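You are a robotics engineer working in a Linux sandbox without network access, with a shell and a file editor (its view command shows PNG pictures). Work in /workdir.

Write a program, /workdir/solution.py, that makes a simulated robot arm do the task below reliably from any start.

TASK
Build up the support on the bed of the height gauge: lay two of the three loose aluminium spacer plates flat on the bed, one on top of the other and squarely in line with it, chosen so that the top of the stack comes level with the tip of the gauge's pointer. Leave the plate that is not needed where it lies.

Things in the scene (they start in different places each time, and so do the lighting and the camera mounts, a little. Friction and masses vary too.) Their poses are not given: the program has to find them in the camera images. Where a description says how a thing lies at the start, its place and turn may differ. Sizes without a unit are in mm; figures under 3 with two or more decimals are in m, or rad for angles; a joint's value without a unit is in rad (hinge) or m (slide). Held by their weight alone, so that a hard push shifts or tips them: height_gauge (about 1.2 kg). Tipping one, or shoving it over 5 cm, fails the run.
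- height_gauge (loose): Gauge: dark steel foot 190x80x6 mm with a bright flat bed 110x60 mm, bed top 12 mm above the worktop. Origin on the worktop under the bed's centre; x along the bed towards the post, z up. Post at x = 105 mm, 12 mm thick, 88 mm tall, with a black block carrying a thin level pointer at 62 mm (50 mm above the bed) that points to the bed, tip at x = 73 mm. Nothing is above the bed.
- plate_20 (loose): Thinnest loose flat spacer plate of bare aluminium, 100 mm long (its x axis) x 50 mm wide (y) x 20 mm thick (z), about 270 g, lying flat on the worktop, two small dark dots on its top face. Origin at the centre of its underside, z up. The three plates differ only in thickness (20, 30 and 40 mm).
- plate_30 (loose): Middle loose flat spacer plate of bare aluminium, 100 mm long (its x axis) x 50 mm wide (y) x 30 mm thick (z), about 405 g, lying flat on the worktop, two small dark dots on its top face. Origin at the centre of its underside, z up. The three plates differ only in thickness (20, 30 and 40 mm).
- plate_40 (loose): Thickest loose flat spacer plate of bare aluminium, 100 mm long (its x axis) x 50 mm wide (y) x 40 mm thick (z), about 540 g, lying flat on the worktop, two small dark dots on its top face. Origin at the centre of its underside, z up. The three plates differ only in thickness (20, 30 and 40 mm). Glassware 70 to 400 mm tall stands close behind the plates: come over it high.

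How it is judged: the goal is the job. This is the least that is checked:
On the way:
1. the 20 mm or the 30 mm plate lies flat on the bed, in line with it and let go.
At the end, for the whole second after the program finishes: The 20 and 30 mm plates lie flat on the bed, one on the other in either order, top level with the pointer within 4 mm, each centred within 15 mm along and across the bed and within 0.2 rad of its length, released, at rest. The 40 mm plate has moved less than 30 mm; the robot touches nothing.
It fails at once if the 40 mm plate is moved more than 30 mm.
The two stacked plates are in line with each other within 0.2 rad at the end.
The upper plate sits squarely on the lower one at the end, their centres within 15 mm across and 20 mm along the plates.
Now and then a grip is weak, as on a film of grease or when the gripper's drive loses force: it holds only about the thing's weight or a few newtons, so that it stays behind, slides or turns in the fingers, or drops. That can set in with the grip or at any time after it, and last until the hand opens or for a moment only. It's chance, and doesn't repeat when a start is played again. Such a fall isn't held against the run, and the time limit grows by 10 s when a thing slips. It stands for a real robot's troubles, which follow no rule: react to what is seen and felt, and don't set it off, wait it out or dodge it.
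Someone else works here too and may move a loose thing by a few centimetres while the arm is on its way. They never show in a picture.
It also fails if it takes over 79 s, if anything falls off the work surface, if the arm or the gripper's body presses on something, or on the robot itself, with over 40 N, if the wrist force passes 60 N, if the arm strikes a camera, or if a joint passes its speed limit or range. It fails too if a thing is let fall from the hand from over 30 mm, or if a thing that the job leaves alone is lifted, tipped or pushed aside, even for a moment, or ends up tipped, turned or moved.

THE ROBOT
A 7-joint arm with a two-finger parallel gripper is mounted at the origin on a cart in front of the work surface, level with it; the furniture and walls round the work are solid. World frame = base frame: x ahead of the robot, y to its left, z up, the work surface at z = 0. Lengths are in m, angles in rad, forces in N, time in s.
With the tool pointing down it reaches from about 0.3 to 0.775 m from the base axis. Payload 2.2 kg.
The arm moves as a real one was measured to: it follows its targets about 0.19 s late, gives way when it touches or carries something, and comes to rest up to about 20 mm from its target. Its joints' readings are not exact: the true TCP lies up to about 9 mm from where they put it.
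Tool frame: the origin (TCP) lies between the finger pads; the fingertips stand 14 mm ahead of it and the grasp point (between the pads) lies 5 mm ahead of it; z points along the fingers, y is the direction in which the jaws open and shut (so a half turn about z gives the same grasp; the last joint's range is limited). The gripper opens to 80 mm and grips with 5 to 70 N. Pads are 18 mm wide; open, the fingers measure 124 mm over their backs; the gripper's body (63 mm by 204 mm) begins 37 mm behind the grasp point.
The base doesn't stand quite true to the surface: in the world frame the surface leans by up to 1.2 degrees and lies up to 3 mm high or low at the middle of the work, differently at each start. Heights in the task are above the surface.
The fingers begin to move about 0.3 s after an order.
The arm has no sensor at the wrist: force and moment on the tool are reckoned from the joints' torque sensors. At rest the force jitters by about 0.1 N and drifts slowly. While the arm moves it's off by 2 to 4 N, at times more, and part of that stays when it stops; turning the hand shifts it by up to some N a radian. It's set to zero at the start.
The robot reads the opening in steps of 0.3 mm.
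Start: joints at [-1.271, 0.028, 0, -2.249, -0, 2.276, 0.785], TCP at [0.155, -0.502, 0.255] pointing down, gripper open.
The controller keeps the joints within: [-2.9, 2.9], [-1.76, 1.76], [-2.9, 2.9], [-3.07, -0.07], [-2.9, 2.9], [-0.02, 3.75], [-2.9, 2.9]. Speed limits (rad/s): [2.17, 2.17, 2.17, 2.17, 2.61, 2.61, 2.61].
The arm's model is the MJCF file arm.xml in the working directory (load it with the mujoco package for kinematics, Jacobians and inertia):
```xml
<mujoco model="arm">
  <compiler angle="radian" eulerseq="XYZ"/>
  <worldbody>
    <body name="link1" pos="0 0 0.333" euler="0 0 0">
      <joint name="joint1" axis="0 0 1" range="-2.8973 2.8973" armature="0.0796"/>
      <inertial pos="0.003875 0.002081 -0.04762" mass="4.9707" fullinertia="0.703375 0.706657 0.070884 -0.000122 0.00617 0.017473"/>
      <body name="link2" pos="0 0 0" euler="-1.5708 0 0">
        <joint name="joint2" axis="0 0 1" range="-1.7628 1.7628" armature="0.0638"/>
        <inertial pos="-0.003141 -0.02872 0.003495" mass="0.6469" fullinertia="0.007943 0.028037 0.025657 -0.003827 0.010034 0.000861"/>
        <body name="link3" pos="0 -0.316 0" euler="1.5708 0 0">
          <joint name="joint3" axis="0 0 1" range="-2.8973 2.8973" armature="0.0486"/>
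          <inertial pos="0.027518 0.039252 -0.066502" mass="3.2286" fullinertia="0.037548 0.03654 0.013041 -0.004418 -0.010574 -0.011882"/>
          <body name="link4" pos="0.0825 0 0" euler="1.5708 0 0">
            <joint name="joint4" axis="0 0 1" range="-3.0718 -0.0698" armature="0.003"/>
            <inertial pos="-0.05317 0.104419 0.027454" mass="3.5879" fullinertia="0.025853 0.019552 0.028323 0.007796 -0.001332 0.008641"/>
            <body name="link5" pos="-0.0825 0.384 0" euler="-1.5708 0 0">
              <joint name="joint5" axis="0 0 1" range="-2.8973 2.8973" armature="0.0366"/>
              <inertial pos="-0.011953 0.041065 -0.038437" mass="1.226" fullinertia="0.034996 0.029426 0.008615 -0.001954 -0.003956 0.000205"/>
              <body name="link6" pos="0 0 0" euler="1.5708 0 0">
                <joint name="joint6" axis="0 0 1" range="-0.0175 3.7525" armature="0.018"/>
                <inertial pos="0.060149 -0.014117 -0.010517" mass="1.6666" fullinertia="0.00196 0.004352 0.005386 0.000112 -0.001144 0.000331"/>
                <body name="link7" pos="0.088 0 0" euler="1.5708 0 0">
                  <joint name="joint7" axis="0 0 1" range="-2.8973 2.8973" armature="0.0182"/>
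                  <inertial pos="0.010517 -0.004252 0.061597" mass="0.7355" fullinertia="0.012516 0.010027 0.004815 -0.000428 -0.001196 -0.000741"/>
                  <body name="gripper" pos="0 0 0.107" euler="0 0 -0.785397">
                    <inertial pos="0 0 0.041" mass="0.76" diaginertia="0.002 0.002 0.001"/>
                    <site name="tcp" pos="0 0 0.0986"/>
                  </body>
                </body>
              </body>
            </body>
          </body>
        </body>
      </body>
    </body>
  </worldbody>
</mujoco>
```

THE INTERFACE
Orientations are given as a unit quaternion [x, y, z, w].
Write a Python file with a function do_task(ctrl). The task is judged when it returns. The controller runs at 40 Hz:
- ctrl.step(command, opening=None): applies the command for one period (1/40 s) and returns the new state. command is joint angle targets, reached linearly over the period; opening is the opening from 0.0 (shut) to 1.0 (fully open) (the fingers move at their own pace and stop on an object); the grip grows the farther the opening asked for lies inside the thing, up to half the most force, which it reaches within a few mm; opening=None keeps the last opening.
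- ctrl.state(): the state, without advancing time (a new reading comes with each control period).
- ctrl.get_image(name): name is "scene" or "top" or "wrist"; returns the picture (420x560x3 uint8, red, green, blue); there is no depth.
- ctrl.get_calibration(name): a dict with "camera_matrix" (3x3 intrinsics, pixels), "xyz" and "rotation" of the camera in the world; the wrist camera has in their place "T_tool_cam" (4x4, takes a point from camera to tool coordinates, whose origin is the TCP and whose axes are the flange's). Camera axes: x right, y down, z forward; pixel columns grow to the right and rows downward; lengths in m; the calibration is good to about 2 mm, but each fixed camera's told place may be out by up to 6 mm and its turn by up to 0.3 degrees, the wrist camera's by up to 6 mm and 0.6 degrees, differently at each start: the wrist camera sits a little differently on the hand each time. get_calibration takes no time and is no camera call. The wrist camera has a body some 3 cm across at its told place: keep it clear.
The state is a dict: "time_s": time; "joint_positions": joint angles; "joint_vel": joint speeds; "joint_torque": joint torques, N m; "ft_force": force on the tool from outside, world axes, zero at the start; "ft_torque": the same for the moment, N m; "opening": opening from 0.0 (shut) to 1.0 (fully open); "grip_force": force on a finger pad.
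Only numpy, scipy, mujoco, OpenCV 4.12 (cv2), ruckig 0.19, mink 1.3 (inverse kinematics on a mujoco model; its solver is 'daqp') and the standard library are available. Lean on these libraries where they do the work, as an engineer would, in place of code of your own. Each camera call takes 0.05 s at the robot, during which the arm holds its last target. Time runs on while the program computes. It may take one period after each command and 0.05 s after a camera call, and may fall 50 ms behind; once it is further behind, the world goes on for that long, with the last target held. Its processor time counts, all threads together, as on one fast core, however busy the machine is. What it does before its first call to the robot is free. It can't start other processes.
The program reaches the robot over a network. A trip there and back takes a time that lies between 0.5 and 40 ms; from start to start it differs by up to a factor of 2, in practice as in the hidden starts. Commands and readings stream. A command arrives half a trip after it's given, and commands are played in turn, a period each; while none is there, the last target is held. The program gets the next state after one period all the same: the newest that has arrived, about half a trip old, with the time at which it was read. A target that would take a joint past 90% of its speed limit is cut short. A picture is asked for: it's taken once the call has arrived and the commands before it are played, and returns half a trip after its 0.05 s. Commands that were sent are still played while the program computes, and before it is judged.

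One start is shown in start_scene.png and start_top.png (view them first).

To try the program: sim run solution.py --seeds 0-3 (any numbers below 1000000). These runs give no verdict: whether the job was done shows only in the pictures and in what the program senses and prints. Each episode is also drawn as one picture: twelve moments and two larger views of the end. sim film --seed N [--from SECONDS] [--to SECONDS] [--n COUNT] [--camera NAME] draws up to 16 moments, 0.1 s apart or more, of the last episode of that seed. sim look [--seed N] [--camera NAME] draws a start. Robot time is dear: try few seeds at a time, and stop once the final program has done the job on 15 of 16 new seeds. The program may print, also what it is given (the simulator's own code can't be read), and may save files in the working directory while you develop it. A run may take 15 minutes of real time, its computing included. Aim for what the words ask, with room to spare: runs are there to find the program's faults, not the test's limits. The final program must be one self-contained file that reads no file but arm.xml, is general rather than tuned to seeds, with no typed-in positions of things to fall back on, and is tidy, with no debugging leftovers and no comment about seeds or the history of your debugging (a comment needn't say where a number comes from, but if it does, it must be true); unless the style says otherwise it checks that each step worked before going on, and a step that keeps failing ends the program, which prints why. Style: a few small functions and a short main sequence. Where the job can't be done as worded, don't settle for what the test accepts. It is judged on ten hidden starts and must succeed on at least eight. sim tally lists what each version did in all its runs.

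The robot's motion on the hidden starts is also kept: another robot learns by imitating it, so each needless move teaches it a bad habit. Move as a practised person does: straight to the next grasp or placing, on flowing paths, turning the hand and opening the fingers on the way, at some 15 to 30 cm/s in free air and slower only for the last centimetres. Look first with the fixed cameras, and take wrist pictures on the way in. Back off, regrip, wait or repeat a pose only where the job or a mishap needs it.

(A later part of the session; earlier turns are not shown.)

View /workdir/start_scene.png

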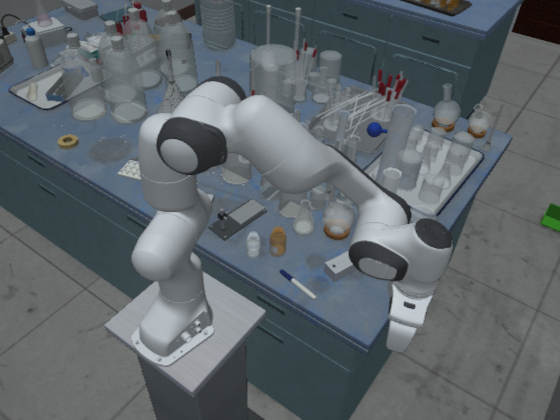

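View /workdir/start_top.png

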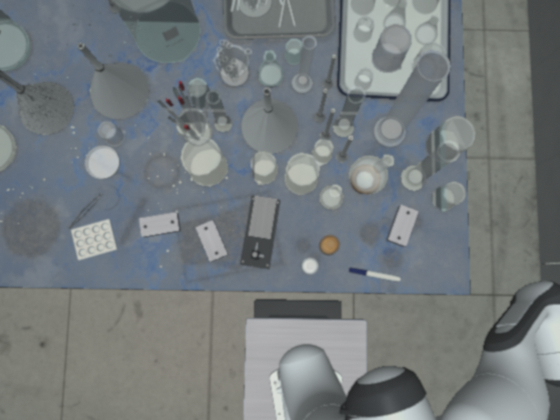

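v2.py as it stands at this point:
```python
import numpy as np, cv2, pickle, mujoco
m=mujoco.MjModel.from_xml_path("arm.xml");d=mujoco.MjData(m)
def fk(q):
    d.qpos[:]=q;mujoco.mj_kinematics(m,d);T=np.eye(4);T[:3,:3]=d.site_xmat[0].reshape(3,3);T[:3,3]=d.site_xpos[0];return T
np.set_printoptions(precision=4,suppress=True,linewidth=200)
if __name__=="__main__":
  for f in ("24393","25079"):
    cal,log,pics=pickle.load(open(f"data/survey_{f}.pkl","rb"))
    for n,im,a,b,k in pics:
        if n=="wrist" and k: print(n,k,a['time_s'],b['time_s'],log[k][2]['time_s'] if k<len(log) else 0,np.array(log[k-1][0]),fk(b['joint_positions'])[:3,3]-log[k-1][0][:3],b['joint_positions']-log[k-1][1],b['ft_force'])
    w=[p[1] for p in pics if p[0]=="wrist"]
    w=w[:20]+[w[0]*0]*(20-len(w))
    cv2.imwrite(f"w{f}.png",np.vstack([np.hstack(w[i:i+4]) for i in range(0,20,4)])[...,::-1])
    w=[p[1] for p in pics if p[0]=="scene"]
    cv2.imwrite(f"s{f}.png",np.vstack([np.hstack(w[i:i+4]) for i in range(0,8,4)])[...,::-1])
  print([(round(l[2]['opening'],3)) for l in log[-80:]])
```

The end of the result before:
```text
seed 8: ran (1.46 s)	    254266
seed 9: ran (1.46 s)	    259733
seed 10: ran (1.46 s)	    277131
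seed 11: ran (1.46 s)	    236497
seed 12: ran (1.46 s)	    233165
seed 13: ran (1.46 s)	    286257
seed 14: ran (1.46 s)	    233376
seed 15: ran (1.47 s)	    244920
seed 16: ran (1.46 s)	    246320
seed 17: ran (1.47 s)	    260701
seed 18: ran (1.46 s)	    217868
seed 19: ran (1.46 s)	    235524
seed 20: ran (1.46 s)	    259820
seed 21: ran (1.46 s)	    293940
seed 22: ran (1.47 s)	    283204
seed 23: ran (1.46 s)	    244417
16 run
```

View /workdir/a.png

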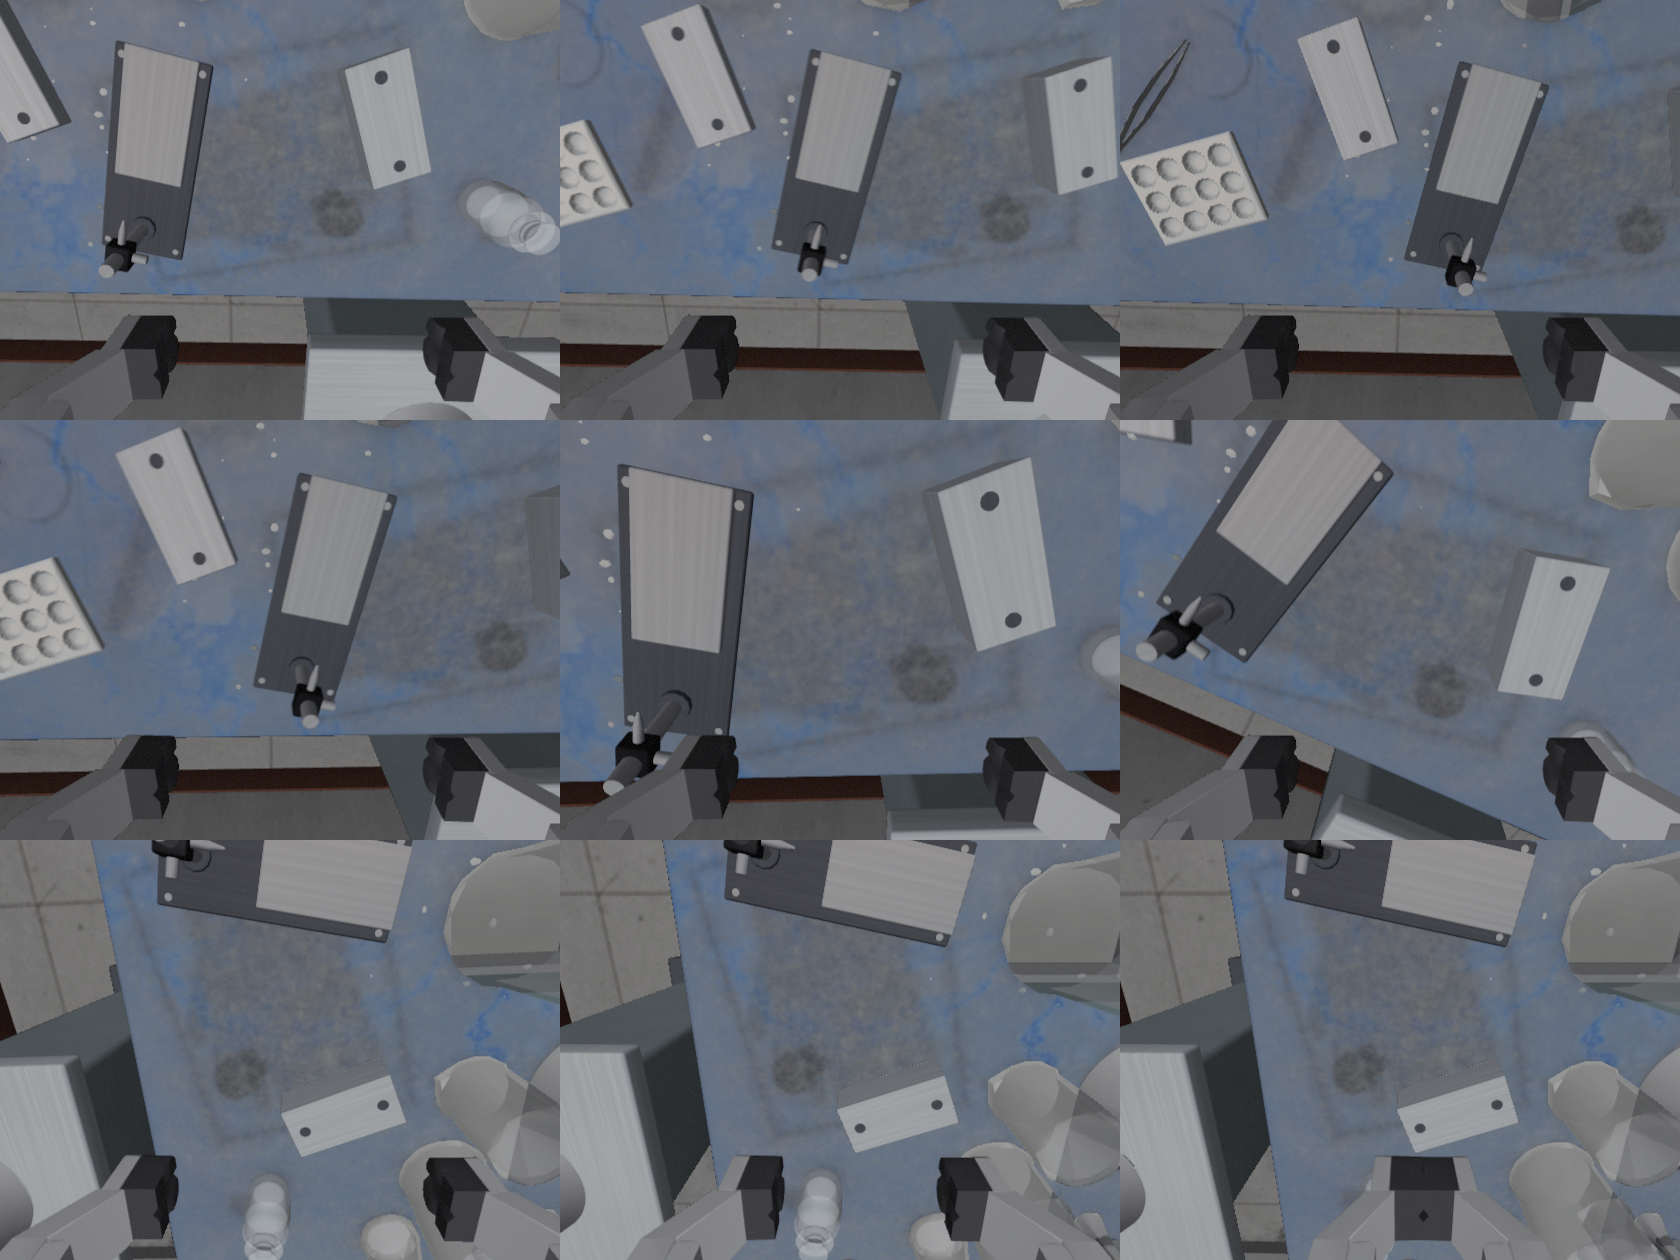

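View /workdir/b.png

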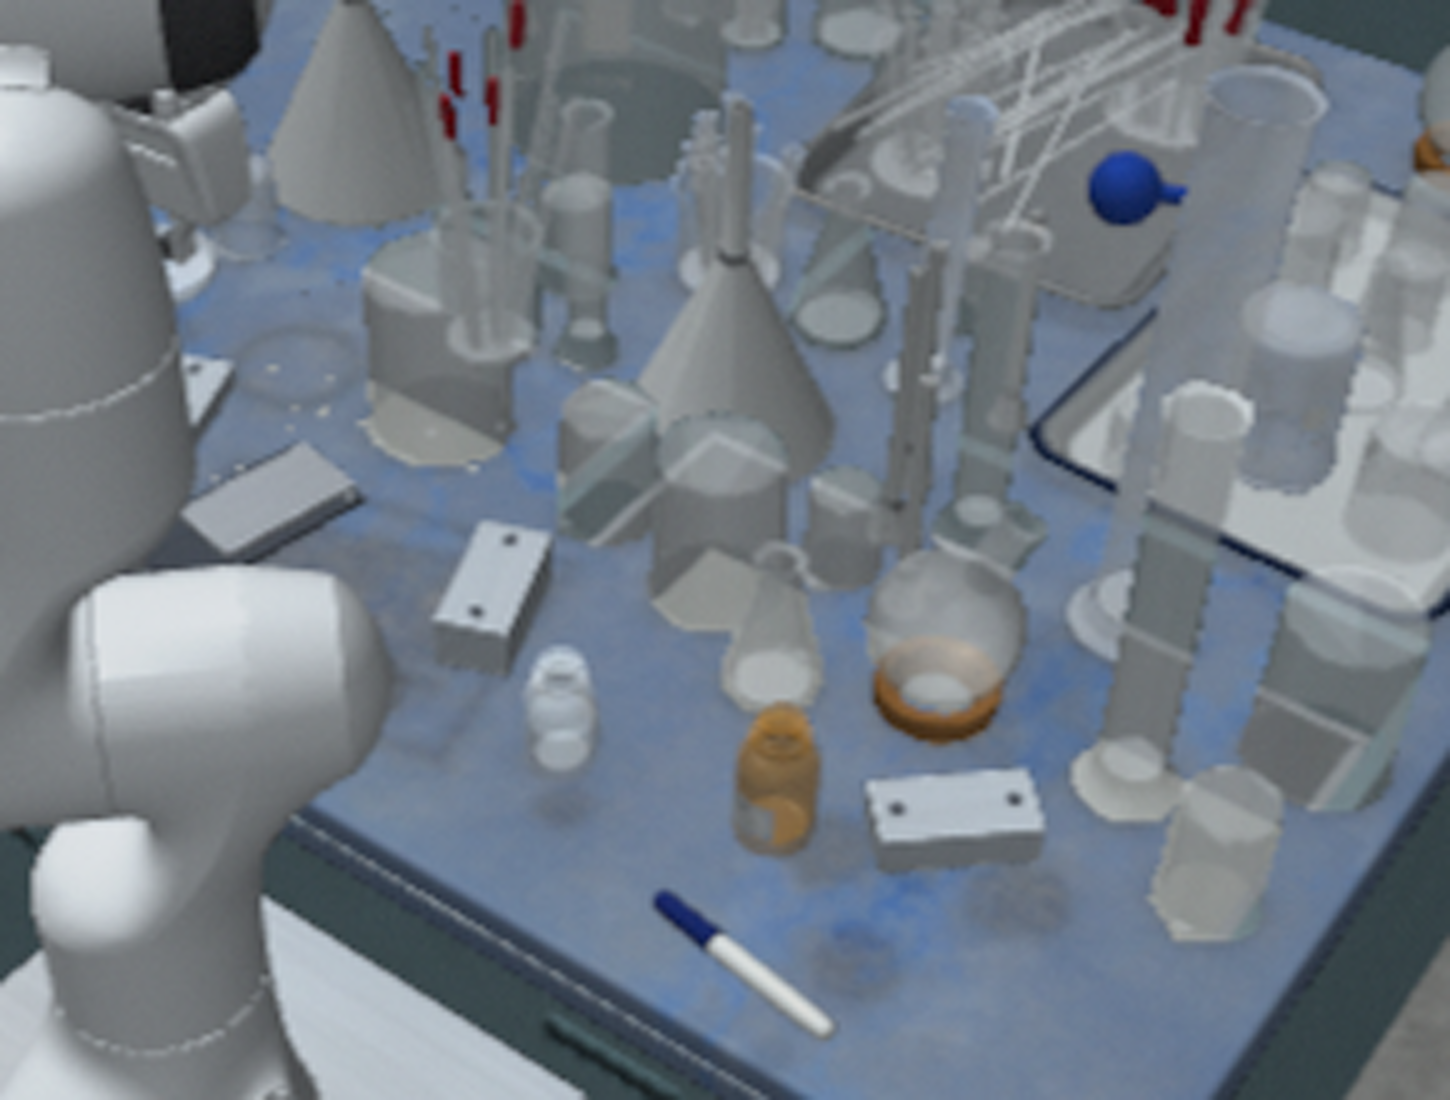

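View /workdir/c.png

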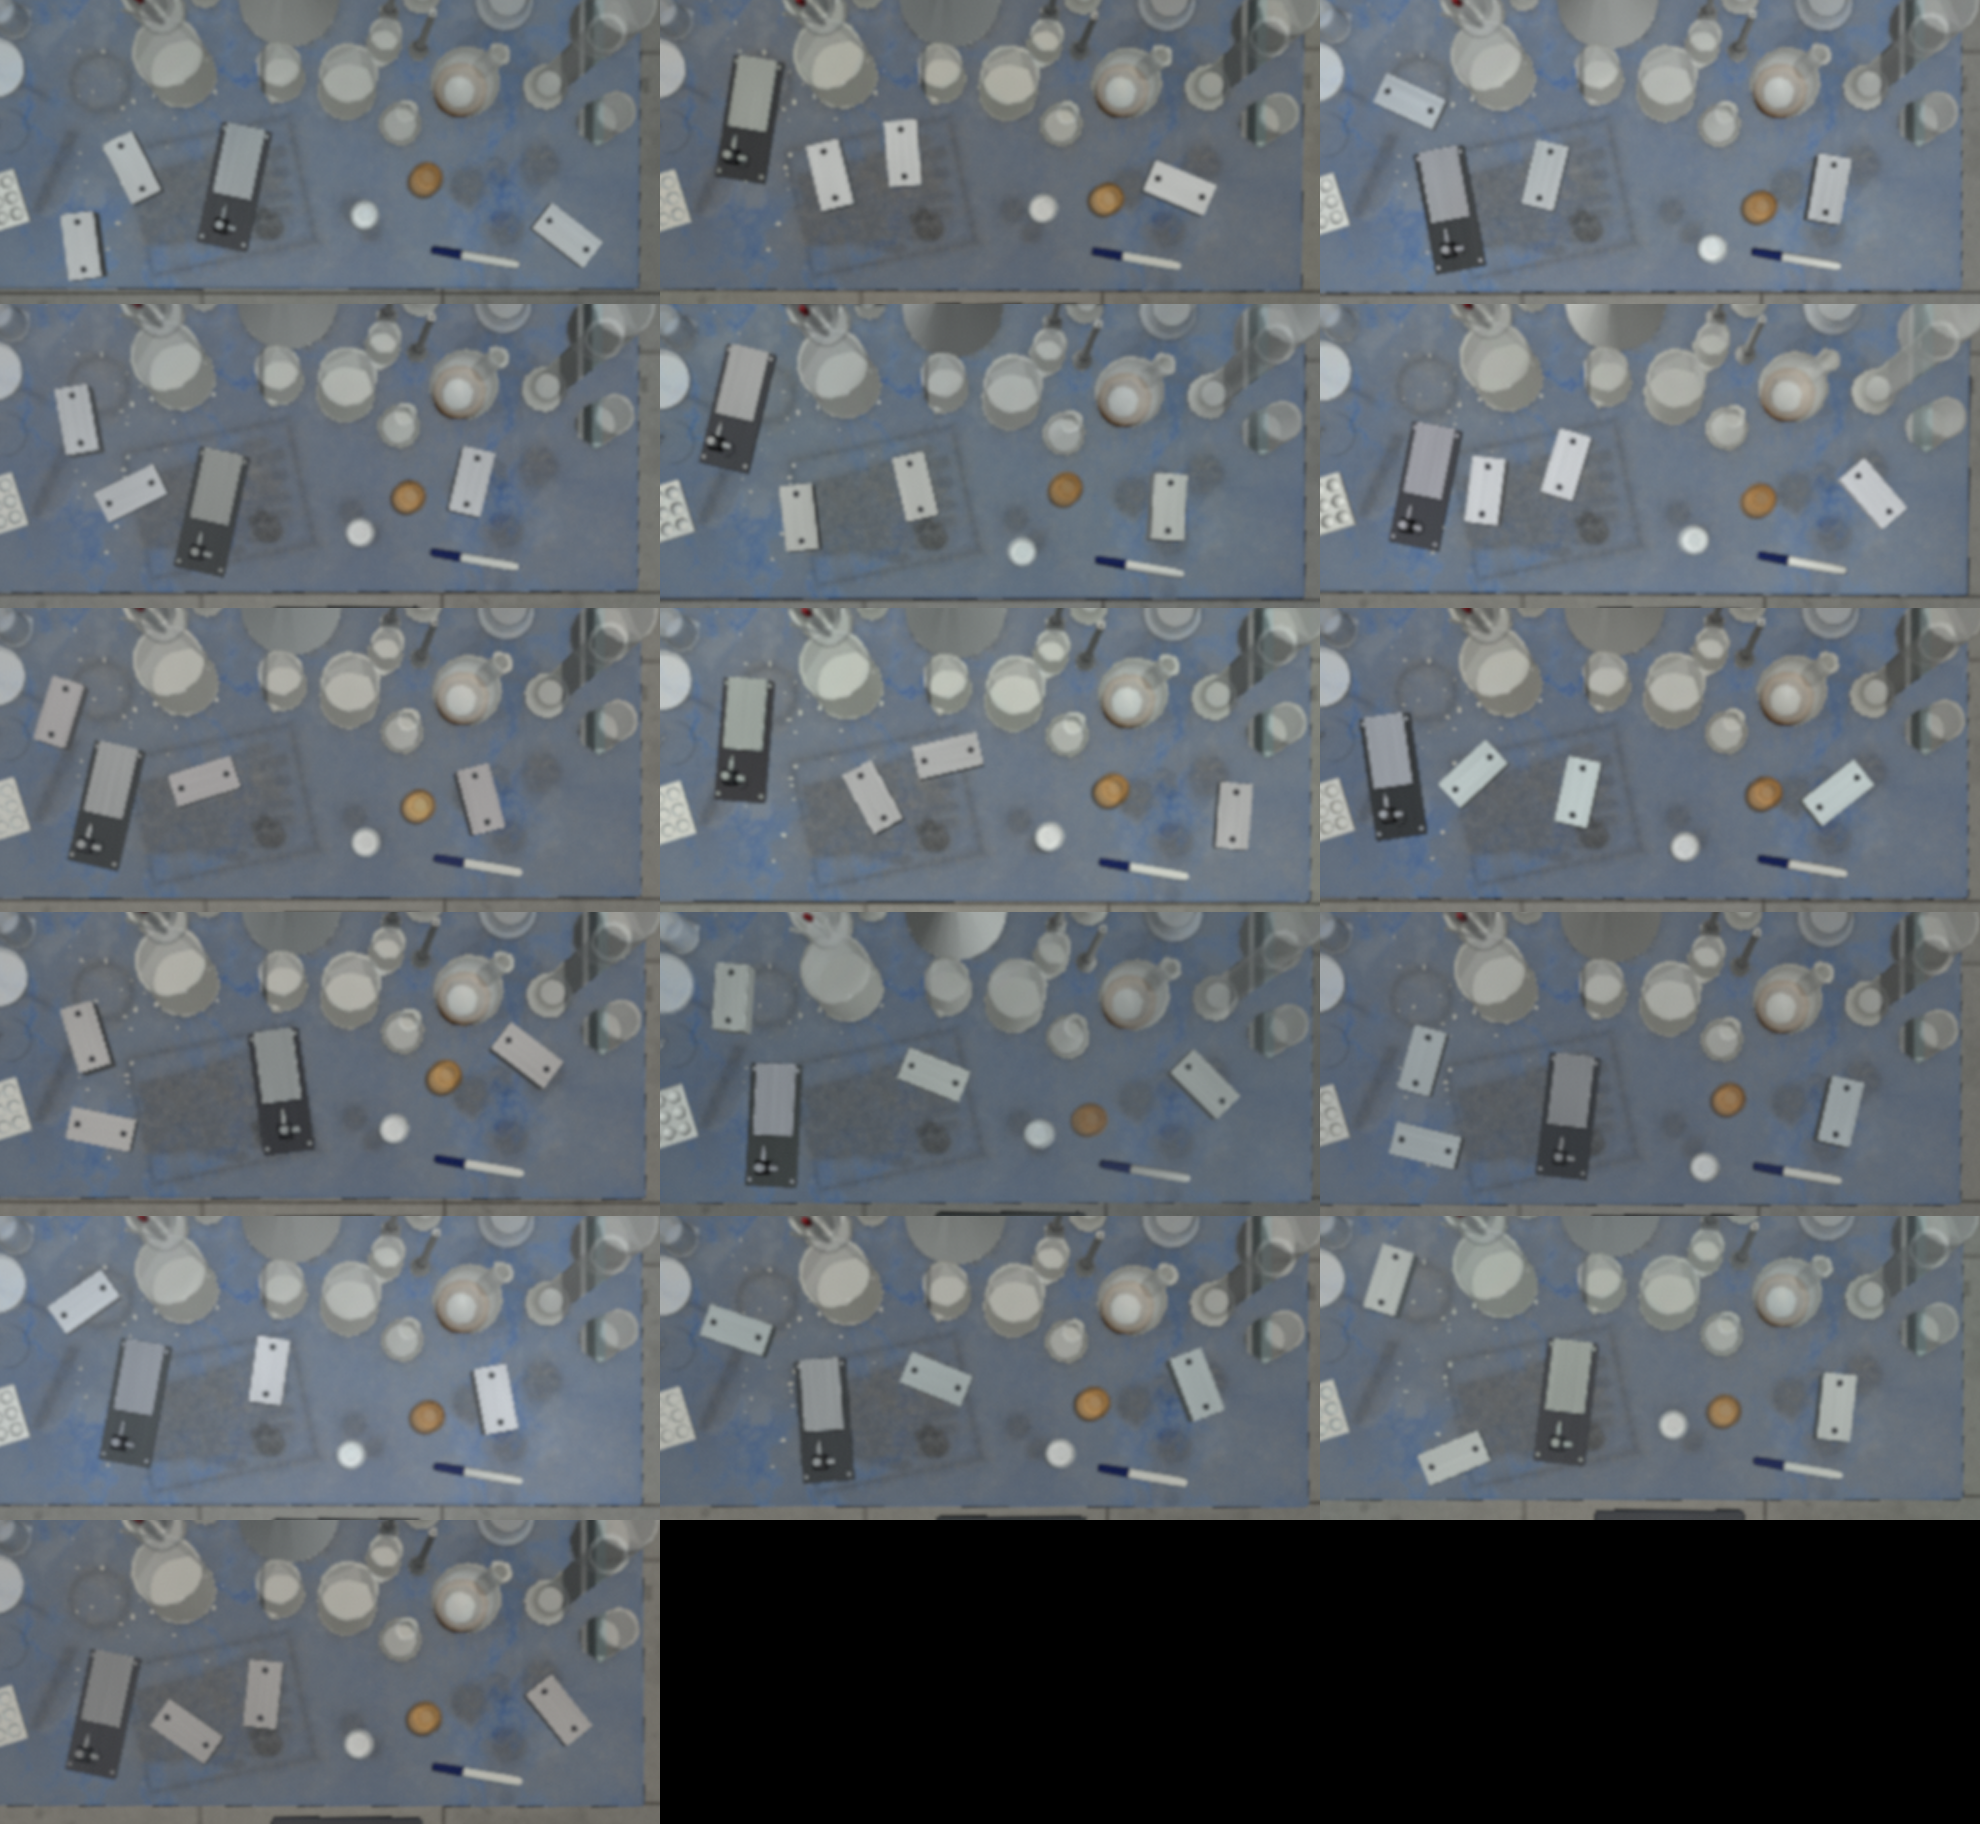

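```bash
cd /workdir; cat > v4.py <<'E'
from v2 import *
import glob
for f in ("24393","25079"):
    cal,log,pics=pickle.load(open(f"data/survey_{f}.pkl","rb"))
    t=np.array([l[2]['time_s'] for l in log]);c=np.array([l[1] for l in log]);q=np.array([l[2]['joint_positions'] for l in log]);v=np.array([l[2]['joint_vel'] for l in log])
    a=np.gradient(v,t,axis=0)
    print(np.diff(t)[:30])
    for j in (0,1,3,5,6):
        ok=abs(v[:,j])>0.02
        A=np.c_[v[:,j],a[:,j],np.sign(v[:,j]),np.ones(len(t))][ok];e=(c-q)[ok,j]
        x=np.linalg.lstsq(A,e,rcond=None)[0];print(j+1,x,np.std(A@x-e))
F=sorted(glob.glob("data/start*"));D=[pickle.load(open(f,"rb")) for f in F]
o=[]
for d in D:
    K=d['wrist_cal']['camera_matrix'];K0=np.array([[347,0,280],[0,347,-60],[0,0,1.]])
    o.append(cv2.warpPerspective(d['wrist'],K0@np.linalg.inv(K),(560,150)))
    print(K[0,0],K[0,2],K[1,2],end=" | ")
cv2.imwrite("a.png",np.vstack([np.hstack(o[i:i+3]) for i in range(0,24,3)])[...,::-1])
w=[p[1] for p in pics if p[0]=="wrist"]
cv2.imwrite("b.png",np.vstack([cv2.resize(x[280:],None,fx=3,fy=3,interpolation=cv2.INTER_CUBIC) for x in (w[0],w[37],w[38])])[...,::-1])
E
python v4.py
```

View /workdir/a.png

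View /workdir/b.png

```text
[0.025  0.025  0.025  0.025  0.025  0.025  0.025  0.025  0.025  0.025  0.025  0.0834 0.025  0.025  0.025  0.025  0.025  0.025  0.025  0.025  0.025  0.025  0.025  0.075  0.025  0.025  0.025  0.025
 0.025  0.025 ]
1 [ 0.171   0.0159  0.0161 -0.0037] 0.008425056921743833
2 [ 0.2332  0.0301  0.0228 -0.015 ] 0.006817879973824432
4 [ 0.2398  0.0214  0.0198 -0.0048] 0.007998975084079606
6 [ 0.2013  0.0127  0.0252 -0.0131] 0.005351004050084346
7 [ 0.1948  0.0084  0.0252 -0.0031] 0.012134990925301953
[0.025  0.025  0.025  0.025  0.025  0.025  0.025  0.025  0.025  0.025  0.025  0.0833 0.025  0.025  0.025  0.025  0.025  0.025  0.025  0.025  0.025  0.025  0.025  0.0917 0.025  0.025  0.025  0.025
 0.025  0.025 ]
1 [ 0.1768  0.0162  0.0175 -0.0036] 0.010188746959965163
2 [ 0.24    0.0315  0.0233 -0.0148] 0.007289656447751921
4 [ 0.2488  0.0222  0.0201 -0.0048] 0.009002520510192307
6 [ 0.2123  0.0128  0.025  -0.0133] 0.005545748432926084
7 [ 0.2029  0.0088  0.0261 -0.0032] 0.014144185616433451
346.7494061395187 282.6657461751589 206.87927212994342 | 346.7494061395187 282.6657461751589 206.87927212994342 | 346.7494061395187 282.6657461751589 206.87927212994342 | 346.7494061395187 282.6657461751589 206.87927212994342 | 346.7494061395187 282.6657461751589 206.87927212994342 | 346.7494061395187 282.6657461751589 206.87927212994342 | 346.7494061395187 282.6657461751589 206.87927212994342 | 346.7494061395187 282.6657461751589 206.87927212994342 | 346.7494061395187 282.6657461751589 206.87927212994342 | 346.7494061395187 282.6657461751589 206.87927212994342 | 346.7494061395187 282.6657461751589 206.87927212994342 | 346.7494061395187 282.6657461751589 206.87927212994342 | 346.7494061395187 282.6657461751589 206.87927212994342 | 346.7494061395187 282.6657461751589 206.87927212994342 | 346.7494061395187 282.6657461751589 206.87927212994342 | 346.7494061395187 282.6657461751589 206.87927212994342 | 346.7494061395187 282.6657461751589 206.87927212994342 | 346.7494061395187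 282.6657461751589 206.87927212994342 | 346.7494061395187 282.6657461751589 206.87927212994342 | 346.7494061395187 282.6657461751589 206.87927212994342 | 346.7494061395187 282.6657461751589 206.87927212994342 | 346.7494061395187 282.6657461751589 206.87927212994342 | 346.7494061395187 282.6657461751589 206.87927212994342 | 346.7494061395187 282.6657461751589 206.87927212994342 |
```

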